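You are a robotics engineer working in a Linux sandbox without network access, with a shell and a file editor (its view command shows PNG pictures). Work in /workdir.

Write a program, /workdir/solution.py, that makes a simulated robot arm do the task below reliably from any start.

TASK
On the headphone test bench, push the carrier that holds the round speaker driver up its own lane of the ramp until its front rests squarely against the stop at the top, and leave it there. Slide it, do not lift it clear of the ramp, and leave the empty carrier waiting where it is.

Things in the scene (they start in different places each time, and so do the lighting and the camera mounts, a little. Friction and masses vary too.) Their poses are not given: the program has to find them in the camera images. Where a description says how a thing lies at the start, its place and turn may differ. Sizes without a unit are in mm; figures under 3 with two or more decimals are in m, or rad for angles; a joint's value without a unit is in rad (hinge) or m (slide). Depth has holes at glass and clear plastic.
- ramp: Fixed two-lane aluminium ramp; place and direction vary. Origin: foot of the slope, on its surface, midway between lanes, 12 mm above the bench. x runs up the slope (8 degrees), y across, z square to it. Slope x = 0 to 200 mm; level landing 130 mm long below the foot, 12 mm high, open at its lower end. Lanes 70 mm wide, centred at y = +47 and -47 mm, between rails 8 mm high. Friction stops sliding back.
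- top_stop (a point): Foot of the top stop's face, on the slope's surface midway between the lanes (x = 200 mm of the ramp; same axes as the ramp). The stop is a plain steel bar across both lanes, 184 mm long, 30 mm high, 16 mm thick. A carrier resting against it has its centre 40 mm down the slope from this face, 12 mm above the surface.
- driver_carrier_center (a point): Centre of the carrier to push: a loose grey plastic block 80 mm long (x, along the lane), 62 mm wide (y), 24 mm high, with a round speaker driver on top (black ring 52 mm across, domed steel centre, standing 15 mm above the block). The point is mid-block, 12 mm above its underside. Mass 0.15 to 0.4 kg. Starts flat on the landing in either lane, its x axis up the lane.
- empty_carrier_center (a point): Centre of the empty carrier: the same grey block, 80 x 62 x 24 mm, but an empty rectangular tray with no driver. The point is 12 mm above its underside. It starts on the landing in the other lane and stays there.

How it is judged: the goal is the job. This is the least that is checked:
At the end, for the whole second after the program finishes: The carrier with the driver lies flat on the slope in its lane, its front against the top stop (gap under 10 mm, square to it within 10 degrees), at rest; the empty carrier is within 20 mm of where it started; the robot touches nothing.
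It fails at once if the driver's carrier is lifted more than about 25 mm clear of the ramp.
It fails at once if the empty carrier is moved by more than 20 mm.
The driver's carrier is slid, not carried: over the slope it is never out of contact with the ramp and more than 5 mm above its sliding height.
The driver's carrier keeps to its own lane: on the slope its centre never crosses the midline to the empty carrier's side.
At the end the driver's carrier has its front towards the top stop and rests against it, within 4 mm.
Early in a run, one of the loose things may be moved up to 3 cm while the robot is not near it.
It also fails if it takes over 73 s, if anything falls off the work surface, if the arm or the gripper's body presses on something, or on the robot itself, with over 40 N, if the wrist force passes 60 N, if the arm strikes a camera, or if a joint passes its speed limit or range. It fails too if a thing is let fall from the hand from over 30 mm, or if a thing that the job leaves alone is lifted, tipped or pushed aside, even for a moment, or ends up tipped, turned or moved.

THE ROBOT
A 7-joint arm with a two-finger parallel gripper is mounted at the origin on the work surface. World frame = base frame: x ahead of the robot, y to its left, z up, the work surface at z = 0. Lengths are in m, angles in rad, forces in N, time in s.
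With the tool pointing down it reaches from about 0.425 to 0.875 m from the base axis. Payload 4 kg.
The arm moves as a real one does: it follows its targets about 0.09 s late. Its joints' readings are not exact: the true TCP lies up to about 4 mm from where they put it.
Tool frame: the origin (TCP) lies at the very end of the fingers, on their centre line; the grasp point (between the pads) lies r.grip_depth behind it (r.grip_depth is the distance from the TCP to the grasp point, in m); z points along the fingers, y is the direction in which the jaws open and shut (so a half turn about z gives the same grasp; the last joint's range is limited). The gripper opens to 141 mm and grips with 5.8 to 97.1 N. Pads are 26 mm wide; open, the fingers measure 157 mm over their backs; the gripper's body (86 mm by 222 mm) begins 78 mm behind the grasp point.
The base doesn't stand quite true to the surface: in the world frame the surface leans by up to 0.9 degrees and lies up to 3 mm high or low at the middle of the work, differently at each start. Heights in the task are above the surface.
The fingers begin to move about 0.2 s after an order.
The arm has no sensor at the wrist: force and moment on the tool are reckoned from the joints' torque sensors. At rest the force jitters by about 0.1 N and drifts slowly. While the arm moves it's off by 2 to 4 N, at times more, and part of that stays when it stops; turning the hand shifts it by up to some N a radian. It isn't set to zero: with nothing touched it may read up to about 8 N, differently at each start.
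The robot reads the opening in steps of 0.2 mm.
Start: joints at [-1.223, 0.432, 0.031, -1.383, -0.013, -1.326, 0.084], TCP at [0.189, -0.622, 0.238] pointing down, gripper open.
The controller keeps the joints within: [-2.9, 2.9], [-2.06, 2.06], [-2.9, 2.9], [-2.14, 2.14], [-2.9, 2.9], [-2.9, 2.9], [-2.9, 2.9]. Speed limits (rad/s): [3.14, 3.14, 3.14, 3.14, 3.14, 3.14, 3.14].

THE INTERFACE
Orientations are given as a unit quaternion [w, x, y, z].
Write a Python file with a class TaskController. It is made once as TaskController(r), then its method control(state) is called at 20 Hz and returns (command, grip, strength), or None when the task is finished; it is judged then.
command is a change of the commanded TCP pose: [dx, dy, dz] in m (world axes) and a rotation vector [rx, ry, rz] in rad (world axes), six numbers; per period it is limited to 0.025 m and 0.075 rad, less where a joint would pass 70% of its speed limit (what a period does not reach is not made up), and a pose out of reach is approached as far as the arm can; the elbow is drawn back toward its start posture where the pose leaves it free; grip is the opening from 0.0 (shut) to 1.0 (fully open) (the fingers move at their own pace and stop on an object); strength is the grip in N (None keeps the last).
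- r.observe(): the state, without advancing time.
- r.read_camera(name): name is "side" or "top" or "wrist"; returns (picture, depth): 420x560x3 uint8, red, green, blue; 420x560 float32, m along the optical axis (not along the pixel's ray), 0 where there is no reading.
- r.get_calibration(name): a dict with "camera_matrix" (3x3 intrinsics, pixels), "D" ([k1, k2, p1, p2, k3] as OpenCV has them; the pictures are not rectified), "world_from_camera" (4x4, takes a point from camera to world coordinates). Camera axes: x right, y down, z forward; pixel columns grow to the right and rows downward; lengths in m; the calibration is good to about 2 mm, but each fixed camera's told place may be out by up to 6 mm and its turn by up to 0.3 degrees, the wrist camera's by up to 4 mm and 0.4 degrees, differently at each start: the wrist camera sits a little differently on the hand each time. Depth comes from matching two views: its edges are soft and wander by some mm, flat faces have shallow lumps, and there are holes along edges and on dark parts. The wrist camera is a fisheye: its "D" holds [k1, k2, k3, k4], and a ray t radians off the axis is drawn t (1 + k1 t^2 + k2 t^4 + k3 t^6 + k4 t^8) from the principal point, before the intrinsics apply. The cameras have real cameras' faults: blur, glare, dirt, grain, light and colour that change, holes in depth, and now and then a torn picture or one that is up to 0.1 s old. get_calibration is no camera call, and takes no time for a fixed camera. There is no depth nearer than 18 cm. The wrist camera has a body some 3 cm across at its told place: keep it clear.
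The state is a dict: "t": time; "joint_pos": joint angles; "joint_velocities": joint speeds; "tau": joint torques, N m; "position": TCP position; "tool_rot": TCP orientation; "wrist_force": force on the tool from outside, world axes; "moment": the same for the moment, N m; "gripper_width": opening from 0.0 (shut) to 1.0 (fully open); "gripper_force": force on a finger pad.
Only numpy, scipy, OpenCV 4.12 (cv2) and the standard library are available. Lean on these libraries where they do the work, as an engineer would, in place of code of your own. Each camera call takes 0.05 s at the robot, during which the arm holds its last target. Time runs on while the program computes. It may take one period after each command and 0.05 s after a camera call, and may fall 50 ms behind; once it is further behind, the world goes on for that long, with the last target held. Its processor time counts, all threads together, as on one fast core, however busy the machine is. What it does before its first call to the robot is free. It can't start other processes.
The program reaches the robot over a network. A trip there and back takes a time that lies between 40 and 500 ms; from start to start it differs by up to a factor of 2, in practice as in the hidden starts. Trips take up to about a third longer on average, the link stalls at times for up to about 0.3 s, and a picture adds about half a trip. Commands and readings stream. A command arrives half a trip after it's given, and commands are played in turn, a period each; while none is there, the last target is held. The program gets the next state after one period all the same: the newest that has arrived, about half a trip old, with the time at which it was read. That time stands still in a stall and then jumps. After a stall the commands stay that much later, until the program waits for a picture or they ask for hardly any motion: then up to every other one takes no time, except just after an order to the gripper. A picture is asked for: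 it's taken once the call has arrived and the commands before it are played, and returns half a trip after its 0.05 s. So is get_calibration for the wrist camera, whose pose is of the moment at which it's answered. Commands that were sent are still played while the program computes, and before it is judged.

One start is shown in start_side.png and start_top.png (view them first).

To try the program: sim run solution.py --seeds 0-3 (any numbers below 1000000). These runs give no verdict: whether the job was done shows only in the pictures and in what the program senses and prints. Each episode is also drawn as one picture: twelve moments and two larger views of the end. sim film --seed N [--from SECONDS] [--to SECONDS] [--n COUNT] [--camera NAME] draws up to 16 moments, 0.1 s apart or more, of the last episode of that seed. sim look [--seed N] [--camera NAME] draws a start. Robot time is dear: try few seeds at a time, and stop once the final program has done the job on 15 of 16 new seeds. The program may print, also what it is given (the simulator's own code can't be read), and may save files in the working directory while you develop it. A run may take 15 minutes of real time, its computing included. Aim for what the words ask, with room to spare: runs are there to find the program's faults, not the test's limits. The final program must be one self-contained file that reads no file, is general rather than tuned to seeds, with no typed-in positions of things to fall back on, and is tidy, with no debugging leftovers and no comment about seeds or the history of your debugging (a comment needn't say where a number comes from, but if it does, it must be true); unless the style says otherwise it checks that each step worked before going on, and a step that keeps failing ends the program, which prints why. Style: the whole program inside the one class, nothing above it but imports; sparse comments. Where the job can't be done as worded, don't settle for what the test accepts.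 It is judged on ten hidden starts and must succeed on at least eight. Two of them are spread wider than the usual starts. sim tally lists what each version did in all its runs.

View /workdir/start_side.png

View /workdir/start_top.png

```bash
cd /workdir; ls -la; sim --help; sim run --help; sim look --help; sim film --help; nproc; python3 -c "import matplotlib; print(1)"
```

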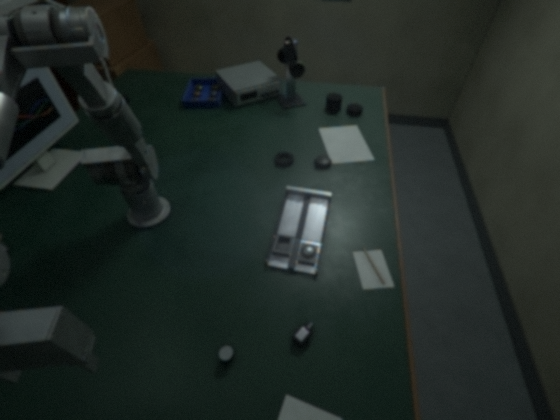

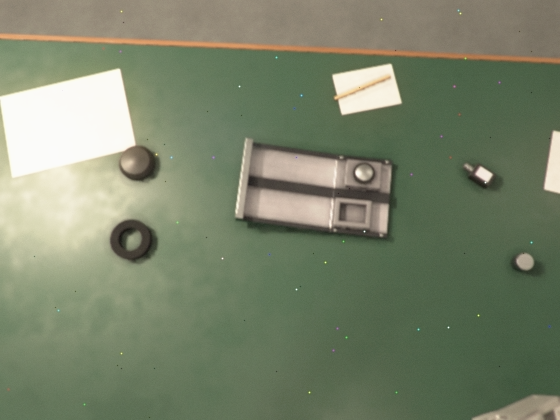

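```text
total 548
drwxr-xr-x  3 agent agent   4096 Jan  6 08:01 .
drwxr-xr-x 23 root  root    4096 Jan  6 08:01 ..
drwxr-xr-x  2 agent agent   4096 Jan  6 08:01 pics
-rw-r--r--  1 agent agent 276017 Jan  1  1970 start_side.png
-rw-r--r--  1 agent agent 267823 Jan  1  1970 start_top.png
usage: sim [-h] {run,look,film,tally} ...

positional arguments:
  {run,look,film,tally}

options:
  -h, --help            show this help message and exit
usage: sim run [-h] [--seeds SEEDS] [--film] program

positional arguments:
  program

options:
  -h, --help     show this help message and exit
  --seeds SEEDS
  --film
usage: sim look [-h] [--seed SEED] [--camera CAMERA]

options:
  -h, --help       show this help message and exit
  --seed SEED
  --camera CAMERA
usage: sim film [-h] [--seed SEED] [--from START] [--to STOP] [--n N]
                [--camera CAMERA]

options:
  -h, --help       show this help message and exit
  --seed SEED
  --from START
  --to STOP
  --n N
  --camera CAMERA
4
Traceback (most recent call last):
  File "<string>", line 1, in <module>
    import matplotlib; print(1)
    ^^^^^^^^^^^^^^^^^
ModuleNotFoundError: No module named 'matplotlib'
```

```bash
cd /workdir; mkdir -p data; cat > cap.py <<'E'
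import numpy as np, pickle, time, os
class TaskController:
    def __init__(s,r):
        s.r=r; s.n=0
    def control(s,st):
        r=s.r
        d={'st':st,'gd':r.grip_depth}
        for c in ['top','side','wrist']:
            d[c]=[r.read_camera(c) for _ in range(3 if c=='top' else 1)]
            d[c+'_cal']=r.get_calibration(c)
            print(c,r.observe()['t'])
        k=len(os.listdir('data'))
        pickle.dump(d,open('data/s%d.pkl'%k,'wb'))
        if k==0: print(st,d['gd'],[d[c+'_cal'] for c in ['top','side','wrist']],dir(r))
        return None
E
time sim run cap.py --seeds 0-5; ls data pics
```

```text
seed 0: ran (4.2 s)
  peaks (forces smoothed over 0.04 s; joint_speed as a share of its limit): {'wrist_N': 0.15, 'joint_speed': 0.0}
  printed:
    top 1.3833
    side 1.925
    wrist 2.7583
seed 1: ran (4.68 s)
  peaks (forces smoothed over 0.04 s; joint_speed as a share of its limit): {'wrist_N': 0.14, 'joint_speed': 0.0}
  printed:
    top 1.6
    side 2.1667
    wrist 3.2
seed 2: ran (4.14 s)
  peaks (forces smoothed over 0.04 s; joint_speed as a share of its limit): {'wrist_N': 0.86, 'joint_speed': 0.0}
  printed:
    top 1.3583
    side 1.8583
    wrist 2.6917
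seed 3: ran (4.37 s)
  peaks (forces smoothed over 0.04 s; joint_speed as a share of its limit): {'wrist_N': 1.08, 'joint_speed': 0.0}
  printed:
    top 1.4833
    side 2.0083
    wrist 2.9083
    {'t': 0.0, 'joint_pos': array([-1.21946366,  0.43729797,  0.03414039, -1.38809383, -0.01006486,
           -1.32344273,  0.08626514]), 'joint_velocities': array([ 1.23021133e-02, -7.79160966e-03,  9.09457373e-03,  4.97289595e-03,
           -4.76030154e-04,  6.46695781e-05,  7.60195117e-05]), 'tau': array([ -1.8975791 , -32.84375957,  -2.78010056,  14.07959111,
            -1.37659142,  -0.17765674,   0.07226221]), 'position': array([ 0.19364005, -0.61915432,  0.23300047]), 'tool_rot': array([-0.00383737,  0.80439679, -0.59407745, -0.00174958]), 'wrist_force': array([1.37547485, 0.6173357 , 1.34504799]), 'moment': array([-0.01775518, -0.09590515,  0.05222345]), 'gripper_force': 0.0, 'gripper_width': 1.000128095644748} 0.0115 [{'camera_matrix': array([[532.7,   0. , 292.8],
           [  0. , 532.7, 218.6],
           [  0. ,   0. ,   1. ]]), 'D': array([-0.0148,  0.    ,  0.    ,  0.    ,  0.    ]), 'world_from_camera': array([[ 0.02313434, -0.97918933,  0.20162602,  0.28939058],
           [-0.99968576, -0.02071058,  0.01412263,  0.03361857],
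           [-0.00965294, -0.20188938, -0.97936076,  1.22022849],
           [ 0.        ,  0.        ,  0.        ,  1.        ]])}, {'camera_matrix': array([[304.59333333,   0.        , 287.24666667],
           [  0.        , 304.59333333, 210.52666667],
           [  0.        ,   0.        ,   1.        ]]), 'D': array([0., 0., 0., 0., 0.]), 'world_from_camera': array([[ 0.98454573,  0.14354734, -0.10031883,  0.64746011],
           [ 0.17380851, -0.73074867,  0.66014922, -0.71042119],
           [ 0.02145482, -0.66738336, -0.74440523,  0.89381549],
           [ 0.        ,  0.        ,  0.        ,  1.        ]])}, {'camera_matrix': array([[189.95666667,   0.        , 278.94583333],
           [  0.        , 169.06166667, 215.6425    ],
           [  0.        ,   0.        ,   1.        ]]), 'D': array([-0.01477, -0.03108,  0.00975, -0.00104]), 'world_from_camera': array([[-0.95582437, -0.28549653, -0.06993922,  0.2264625 ],
           [-0.29389382,  0.92409015,  0.24430271, -0.69176809],
           [-0.00511743,  0.25406519, -0.96717356,  0.42889077],
           [ 0.        ,  0.        ,  0.        ,  1.        ]])}] ['Unreachable', '__class__', '__delattr__', '__dict__', '__dir__', '__doc__', '__eq__', '__format__', '__ge__', '__getattribute__', '__getstate__', '__gt__', '__hash__', '__init__', '__init_subclass__', '__le__', '__lt__', '__module__', '__ne__', '__new__', '__reduce__', '__reduce_ex__', '__repr__', '__setattr__', '__sizeof__', '__str__', '__subclasshook__', '__weakref__', 'get_calibration', 'grip_depth', 'observe', 'read_camera']
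seed 4: ran (3.93 s)
  peaks (forces smoothed over 0.04 s; joint_speed as a share of its limit): {'wrist_N': 0.78, 'joint_speed': 0.0}
  printed:
    top 1.275
    side 1.7583
    wrist 2.5
seed 5: ran (5.07 s)
  peaks (forces smoothed over 0.04 s; joint_speed as a share of its limit): {'wrist_N': 0.26, 'joint_speed': 0.0}
  printed:
    top 1.7667
    side 2.4333
    wrist 3.5667
6 run
data:
s0.pkl
s1.pkl
s2.pkl
s3.pkl
s4.pkl
s5.pkl

pics:

real	0m39.768s
user	0m0.096s
sys	0m0.015s
```

```bash
cd /workdir; ls run; cat > v.py <<'E'
import pickle,numpy as np,cv2
rows=[]
for k in range(6):
    d=pickle.load(open(f'data/s{k}.pkl','rb'))
    im,dp=d['top'][0]; c=d['top_cal']
    v,u=np.mgrid[:420,:560]
    xy=cv2.undistortPoints(np.stack([u,v],-1).reshape(-1,1,2).astype(np.float32),c['camera_matrix'],c['D']).reshape(420,560,2)
    P=np.dstack([xy*dp[...,None],dp])@c['world_from_camera'][:3,:3].T+c['world_from_camera'][:3,3]
    h=cv2.applyColorMap(np.clip((P[...,2]+.015)/.09*255,0,255).astype(np.uint8),cv2.COLORMAP_TURBO);h[dp==0]=0
    rows.append(np.hstack([im[...,::-1],h]))
cv2.imwrite('a.png',np.hstack([np.vstack(rows[:3]),np.vstack(rows[3:])]))
cv2.imwrite('b.png',d['wrist'][0][0][...,::-1])
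E
python3 v.py
```

View /workdir/a.png

View /workdir/b.png

```text
ls: cannot access 'run': No such file or directory
```

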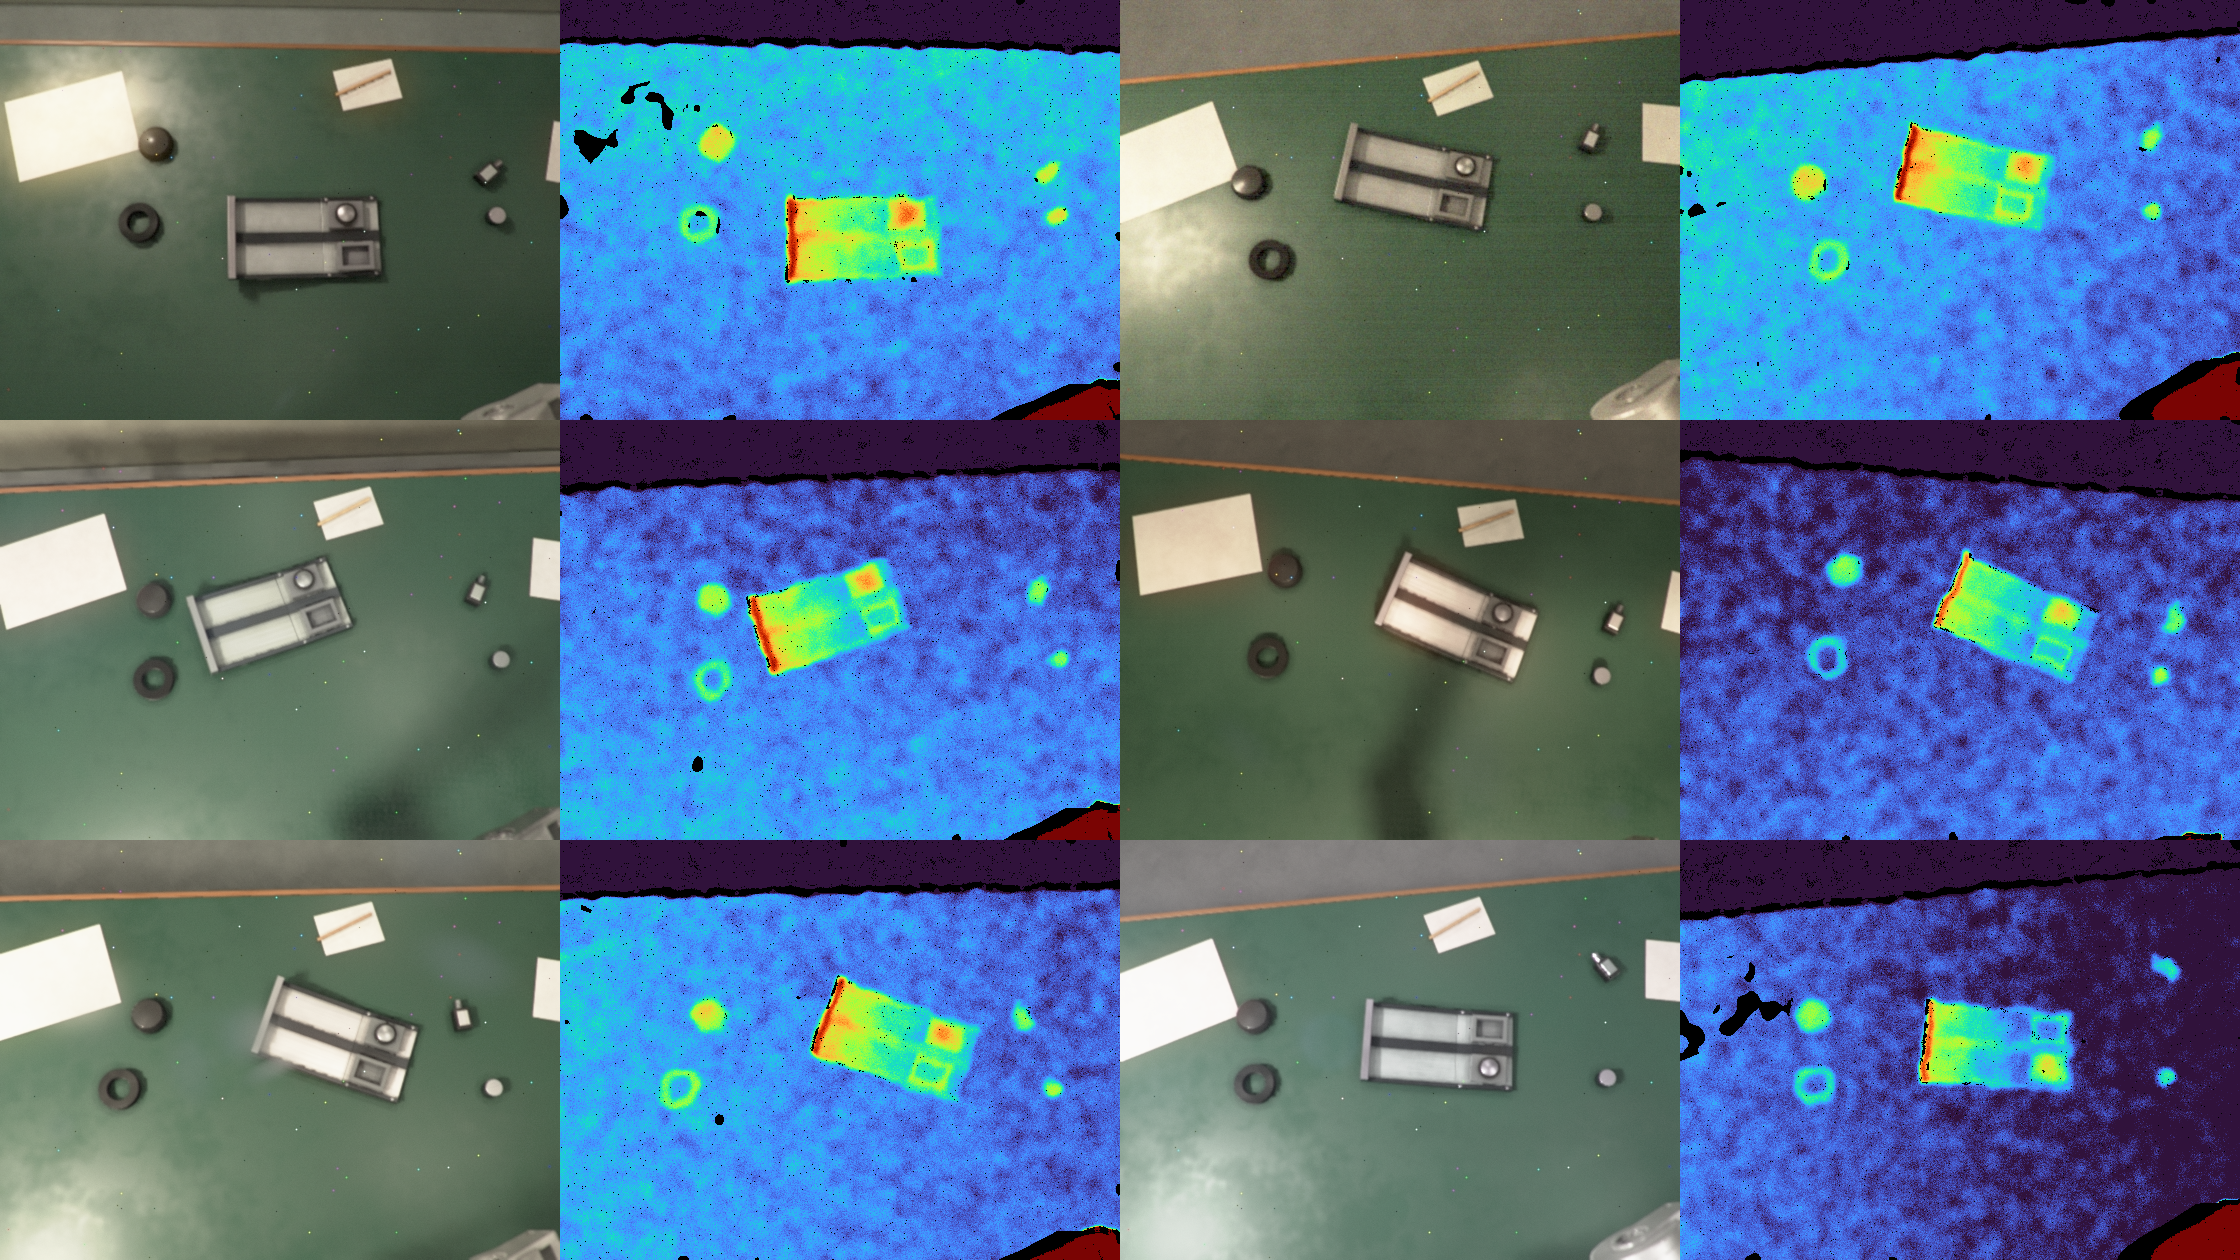

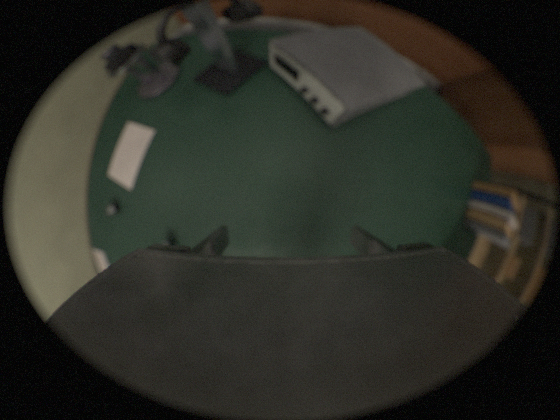

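```bash
cd /workdir; cat > base.py <<'E'
import cv2
import numpy as np
from scipy import ndimage, optimize
from scipy.spatial.transform import Rotation


class TaskController:
    SLOPE = np.radians(8.0)
    def __init__(self, r):
        self.r = r
        cv2.setNumThreads(1)
        self.rays = {}
        v, u = np.mgrid[:420, :560]
        px = np.stack([u, v], -1).reshape(-1, 1, 2).astype(np.float64)
        for name in ("top","wrist"):
            c = r.get_calibration(name)
            und = cv2.fisheye.undistortPoints if name == "wrist" else cv2.undistortPoints
            xy = und(px, c["camera_matrix"], np.asarray(c["D"], float)).reshape(420, 560, 2)
            self.rays[name] = np.dstack([xy, np.ones((420, 560))])
        self.state = r.observe()
        self.pos = np.array(self.state["position"])
        self.rot = self.tool_rot()
        self.grip = 1.0
        self.steps = self.run()

    def tool_rot(self):
        return Rotation.from_quat(np.roll(self.state["tool_rot"], -1))

    def control(self, state):
        self.state = state
        c = next(self.steps, None)
        return None if c is None else (c, self.grip, 40.0)

    def hold(self, n):
        for _ in range(n):
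            yield np.zeros(6)

    def move(self, pos, rot=None, speed=0.25, turn=0.9):
        p0, r0 = self.pos, self.rot
        rv = np.zeros(3) if rot is None else (rot * r0.inv()).as_rotvec()
        n = max(3,int(np.ceil(1.5 * 20 * max(np.linalg.norm(pos - p0) / speed, np.linalg.norm(rv) / turn))))
        s = np.linspace(0, 1, n + 1)
        for ds in np.diff(s * s * (3 - 2 * s)):
            yield np.r_[(pos - p0) * ds, rv * ds]
        self.pos, self.rot = np.array(pos), Rotation.from_rotvec(rv) * r0

    def coarse(self):
        im, d = self.r.read_camera("top")
        T = self.r.get_calibration("top")["world_from_camera"]
        P = (self.rays["top"] * d[..., None]) @ T[:3, :3].T + T[:3, 3]
        ok = (d > 0) & (abs(P[..., 2]) < .03)
        Q = P[ok][::20]; A = np.c_[Q[:, :2], np.ones(len(Q))]; k = np.ones(len(Q), bool)
        for t in (.015,.008,.005,.005):
            w = np.linalg.lstsq(A[k], Q[k, 2], rcond=None)[0]; k = abs(A @ w - Q[:, 2]) < t
        h = P[..., 2] - P[..., :2] @ w[:2] - w[2]
        m = ndimage.binary_opening((d > 0) & (h > .007) & (h < .09), iterations=1)
        L, n = ndimage.label(m); m = L == 1 + np.argmax(np.bincount(L.ravel())[1:])
        c = P[m][:, :2].mean(0); e = np.linalg.svd(P[m][:, :2] - c, full_matrices=False)[2][0]
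        if np.mean((P[m][:, :2] - c) @ e * h[m]) < 0: e = -e
        return c, e

    def run(self):
        import pickle, os
        c, e = self.coarse()
        log = {'top': (self.r.read_camera('top'), self.r.get_calibration('top')), 'views': [],'c':c,'e':e}
        yaw = np.arctan2(e[1], e[0])
        R = lambda y, t=0: Rotation.from_euler("z", y) * Rotation.from_euler("y", -t) * Rotation.from_euler("x", np.pi)
        self.grip = 0.15
        yield from self.move(np.array([.45, -.40, .25]), R(0))
        for u, z, t in [(-.13, .16, 0), (-.19, .10, 0), (-.19,.10,.2)]:
            yield from self.move(np.r_[c + u * e, z], R(yaw, t))
            yield from self.hold(8)
            v = self.r.read_camera('wrist'); cal = self.r.get_calibration('wrist'); st = self.r.observe()
            print(st['t'], (st['position'] - self.pos).round(4), (Rotation.from_quat(np.roll(st['tool_rot'],-1))*self.rot.inv()).as_rotvec().round(3), st['joint_pos'].round(2), st['wrist_force'].round(1))
            log['views'].append((v, cal, st))
        log['side']=self.r.read_camera('side')
        pickle.dump(log, open('data/w%d.pkl' % sum(f[0]=='w' for f in os.listdir('data')), 'wb'))
E
sim run base.py --seeds 0-2
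cat > v2.py <<'E'
import pickle,numpy as np,cv2,sys
rows=[]
for k in sys.argv[1:]:
  d=pickle.load(open(f'data/w{k}.pkl','rb'))
  for (im,dp),c,st in d['views']:
    v,u=np.mgrid[:420,:560]
    xy=cv2.fisheye.undistortPoints(np.stack([u,v],-1).reshape(-1,1,2).astype(np.float32),c['camera_matrix'],c['D']).reshape(420,560,2)
    P=np.dstack([xy*dp[...,None],dp])@c['world_from_camera'][:3,:3].T+c['world_from_camera'][:3,3]
    h=cv2.applyColorMap(np.clip((P[...,2]+.015)/.09*255,0,255).astype(np.uint8),cv2.COLORMAP_TURBO);h[dp==0]=0
    rows.append(np.vstack([im[...,::-1],h]))
cv2.imwrite('a.png',np.vstack([np.hstack(rows[i:i+3]) for i in range(0,len(rows),3)]))
E
python3 v2.py 0 1; ls pics
```

View /workdir/a.png

```text
seed 0: ran (12.08 s)
  peaks (forces smoothed over 0.04 s; joint_speed as a share of its limit): {'wrist_N': 4.65, 'joint_speed': 0.27}
  printed:
    6.6917 [-0.0044 -0.0037  0.0024] [ 0.004 -0.006 -0.004] [-0.46  0.33  0.25 -1.72 -0.08 -1.1  -1.41] [-5.  -9.2 -4.9]
    8.5 [-0.0042 -0.0029  0.0023] [ 0.004 -0.006 -0.002] [-0.48  0.41  0.15 -1.76 -0.06 -0.98 -1.54] [-4.3 -8.5 -4.1]
    10.075 [-0.0038 -0.0028  0.0024] [ 0.004 -0.005 -0.003] [-0.61  0.43  0.17 -1.71  0.16 -1.03 -1.77] [ -5.  -10.   -5.5]
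seed 1: ran (14.0 s)
  peaks (forces smoothed over 0.04 s; joint_speed as a share of its limit): {'wrist_N': 4.94, 'joint_speed': 0.18}
  printed:
    8.2083 [ 0.0004 -0.0012  0.0022] [ 0.003 -0.     0.001] [-0.19  0.45  0.31 -1.54 -0.14 -1.17 -1.75] [-6.2  4.3 -0.4]
    10.1583 [ 0.0003 -0.0019  0.0022] [ 0.003 -0.001 -0.   ] [-0.2   0.55  0.21 -1.52 -0.12 -1.08 -1.86] [-5.8  5.5 -0.4]
    11.8833 [-0.0001 -0.0043  0.0023] [ 0.002 -0.    -0.005] [-0.31  0.61  0.24 -1.41  0.05 -1.22 -2.01] [-5.3  3.4 -1.1]
seed 2: ran (11.97 s)
  peaks (forces smoothed over 0.04 s; joint_speed as a share of its limit): {'wrist_N': 4.91, 'joint_speed': 0.26}
  printed:
    6.6333 [-0.0021  0.001   0.0055] [ 0.008 -0.005  0.001] [-0.32  0.39  0.3  -1.62 -0.11 -1.14 -1.25] [-3.3  1.5 -3.7]
    8.4083 [-0.003  -0.0013  0.0052] [ 0.007 -0.004 -0.003] [-0.33  0.45  0.18 -1.68 -0.08 -1.02 -1.38] [-2.4  1.8 -4. ]
    9.9917 [-0.0029 -0.0013  0.0054] [ 0.007 -0.003 -0.003] [-0.46  0.46  0.2  -1.66  0.14 -1.03 -1.61] [-2.8  1.2 -3.4]
seed 0 drawn, picture: /workdir/pics/film_9_0.png
seed 1 drawn, picture: /workdir/pics/film_9_1.png
seed 2 drawn, picture: /workdir/pics/film_9_2.png
3 run
film_9_0.png
film_9_1.png
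film_9_2.png
```

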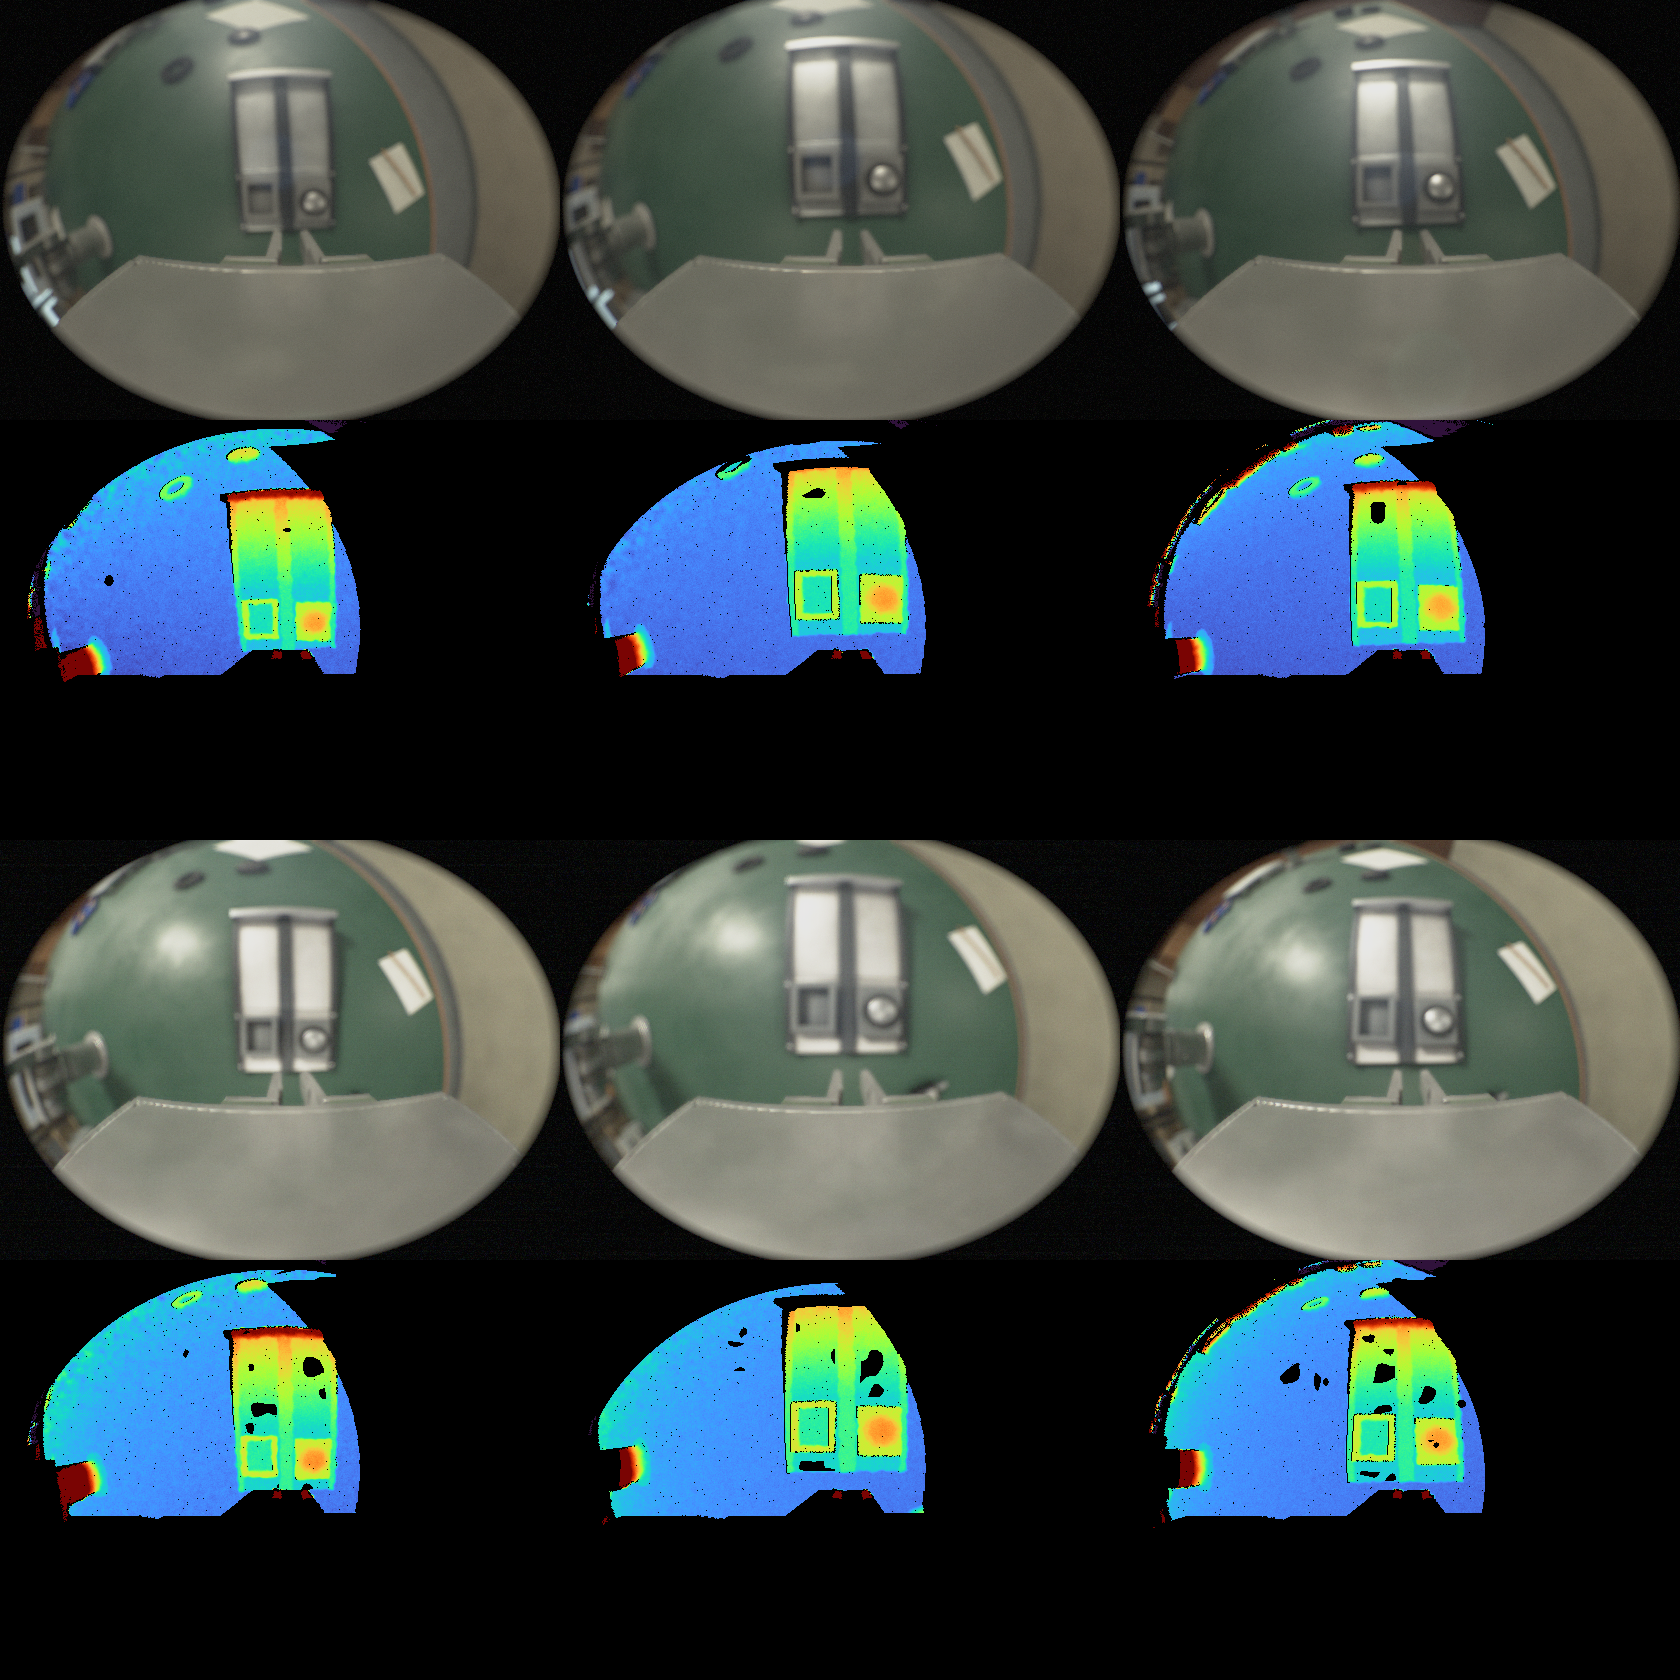

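View /workdir/pics/film_9_0.png

```bash
cd /workdir; cat > v3.py <<'E'
import pickle,numpy as np,cv2,sys
from scipy.spatial.transform import Rotation as R
out=[]
for k in range(3):
  d=pickle.load(open(f'data/w{k}.pkl','rb')); c0,e=d['c'],d['e']
  for (im,dp),c,st in d['views']:
    v,u=np.mgrid[:420,:560]
    xy=cv2.fisheye.undistortPoints(np.stack([u,v],-1).reshape(-1,1,2).astype(np.float32),c['camera_matrix'],c['D']).reshape(420,560,2)
    P=(np.dstack([xy*dp[...,None],dp])@c['world_from_camera'][:3,:3].T+c['world_from_camera'][:3,3])[dp>0]
    U=(P[:,:2]-c0)@e; V=(P[:,:2]-c0)@[-e[1],e[0]]
    m=(abs(U)<.22)&(abs(V)<.14)
    img=np.zeros((660,420,3),np.uint8)
    col=cv2.applyColorMap(np.clip((P[m,2]+.015)/.09*255,0,255).astype(np.uint8)[:,None],cv2.COLORMAP_TURBO)[:,0]
    for a,b,cc in zip(U[m],V[m],col): cv2.circle(img,(int(210-b*1500),int(330-a*1500)),1,cc.tolist(),-1)
    out.append(img)
    Rt=R.from_quat(np.roll(st['tool_rot'],-1)); T=Rt.inv().apply(P-st['position'])
    f=T[np.linalg.norm(T,axis=1)<.04]
    print(k,'cam',(Rt.inv().apply(c['world_from_camera'][:3,3]-st['position'])*1e3).round(1),st['gripper_width']*141,len(f))
    for s in (f[f[:,1]>f[:,1].mean()],f[f[:,1]<f[:,1].mean()]): print('   ',(np.percentile(s,[5,50,95],axis=0).T*1e3).round(1).tolist())
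    b=(abs(U)<.2)&(abs(V)>.105)&(abs(V)<.16)&(abs(P[:,2])<.015)
    print('   plane',(np.linalg.lstsq(np.c_[U[b],V[b],np.ones(b.sum())],P[b,2],rcond=None)[0]*1e3).round(1))
cv2.imwrite('a.png',np.vstack([np.hstack(out[:3]+[out[6]]),np.hstack(out[3:6]+[out[8]])]))
E
python3 v3.py
```

View /workdir/a.png

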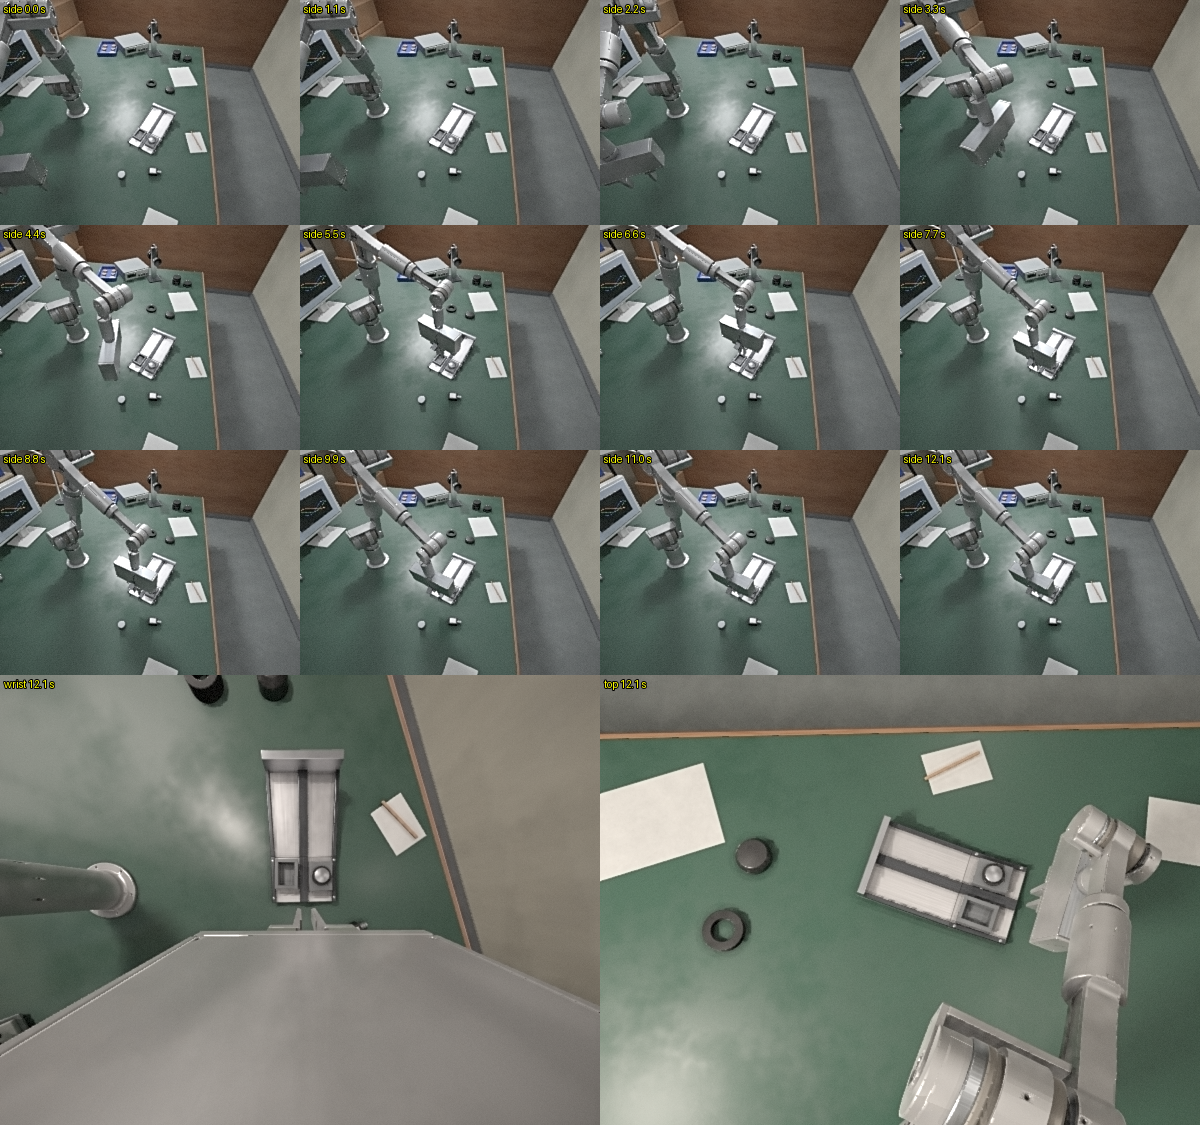

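```text
0 cam [  77.6  -10.8 -196.5] 21.1349487617421 135
    [[1.1, 8.7, 9.9], [11.8, 15.9, 22.7], [-25.8, -15.4, 15.7]]
    [[8.0, 9.5, 10.4], [-17.5, -13.1, -8.9], [-27.0, -16.8, -1.6]]
   plane [16.9 -1.2 -0.4]
0 cam [  77.6  -10.8 -196.5] 21.1349487617421 137
    [[6.3, 9.2, 10.1], [11.7, 15.3, 20.8], [-26.3, -16.0, 0.5]]
    [[6.5, 9.8, 10.4], [-17.5, -13.1, -9.8], [-27.1, -18.5, 5.7]]
   plane [11.2 -0.4 -0.4]
0 cam [  77.6  -10.8 -196.5] 21.1349487617421 127
    [[3.9, 9.3, 10.3], [11.8, 15.5, 21.3], [-25.7, -16.3, 4.7]]
    [[6.3, 9.6, 11.1], [-16.7, -13.2, -9.9], [-27.6, -16.8, 1.6]]
   plane [10.9 -1.1 -1.8]
1 cam [  77.6  -10.8 -196.5] 21.1349487617421 118
    [[4.5, 9.3, 10.4], [12.3, 15.5, 21.6], [-25.6, -15.2, -3.0]]
    [[8.2, 10.1, 10.9], [-16.8, -13.0, -9.6], [-25.6, -18.7, -0.5]]
   plane [9.7 7.1 1.2]
1 cam [  77.6  -10.8 -196.5] 21.1349487617421 121
    [[3.5, 9.1, 9.9], [12.5, 16.3, 21.8], [-25.0, -15.1, 11.0]]
    [[8.2, 10.0, 10.5], [-16.8, -12.9, -9.0], [-25.3, -18.7, -0.6]]
   plane [6.9 9.9 1.1]
1 cam [  77.6  -10.8 -196.5] 21.1349487617421 120
    [[3.0, 8.9, 9.8], [12.5, 16.1, 22.3], [-25.1, -15.5, 6.7]]
    [[8.3, 10.1, 11.1], [-16.8, -13.0, -9.0], [-26.0, -17.6, 0.4]]
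   plane [ 6.2  8.4 -0.6]
2 cam [  77.6  -10.8 -196.5] 21.1349487617421 119
    [[7.4, 9.4, 10.4], [8.7, 11.9, 16.6], [-23.7, -13.2, 1.5]]
    [[6.6, 10.1, 10.8], [-20.5, -17.0, -13.7], [-23.4, -13.7, 8.0]]
   plane [ 4.4 14.  -5.3]
2 cam [  77.6  -10.8 -196.5] 21.1349487617421 121
    [[7.1, 9.6, 10.3], [8.6, 12.1, 17.5], [-23.8, -12.8, 3.6]]
    [[6.5, 10.2, 10.9], [-20.8, -17.0, -13.1], [-22.5, -15.5, 7.4]]
   plane [ 3.5 14.8 -5.3]
2 cam [  77.6  -10.8 -196.5] 21.1349487617421 118
    [[6.1, 10.0, 10.9], [9.0, 12.6, 18.5], [-23.4, -14.3, 1.1]]
    [[7.0, 10.2, 10.8], [-20.8, -17.0, -13.2], [-22.8, -15.3, 0.5]]
   plane [ 1.4 14.1 -5.9]
```

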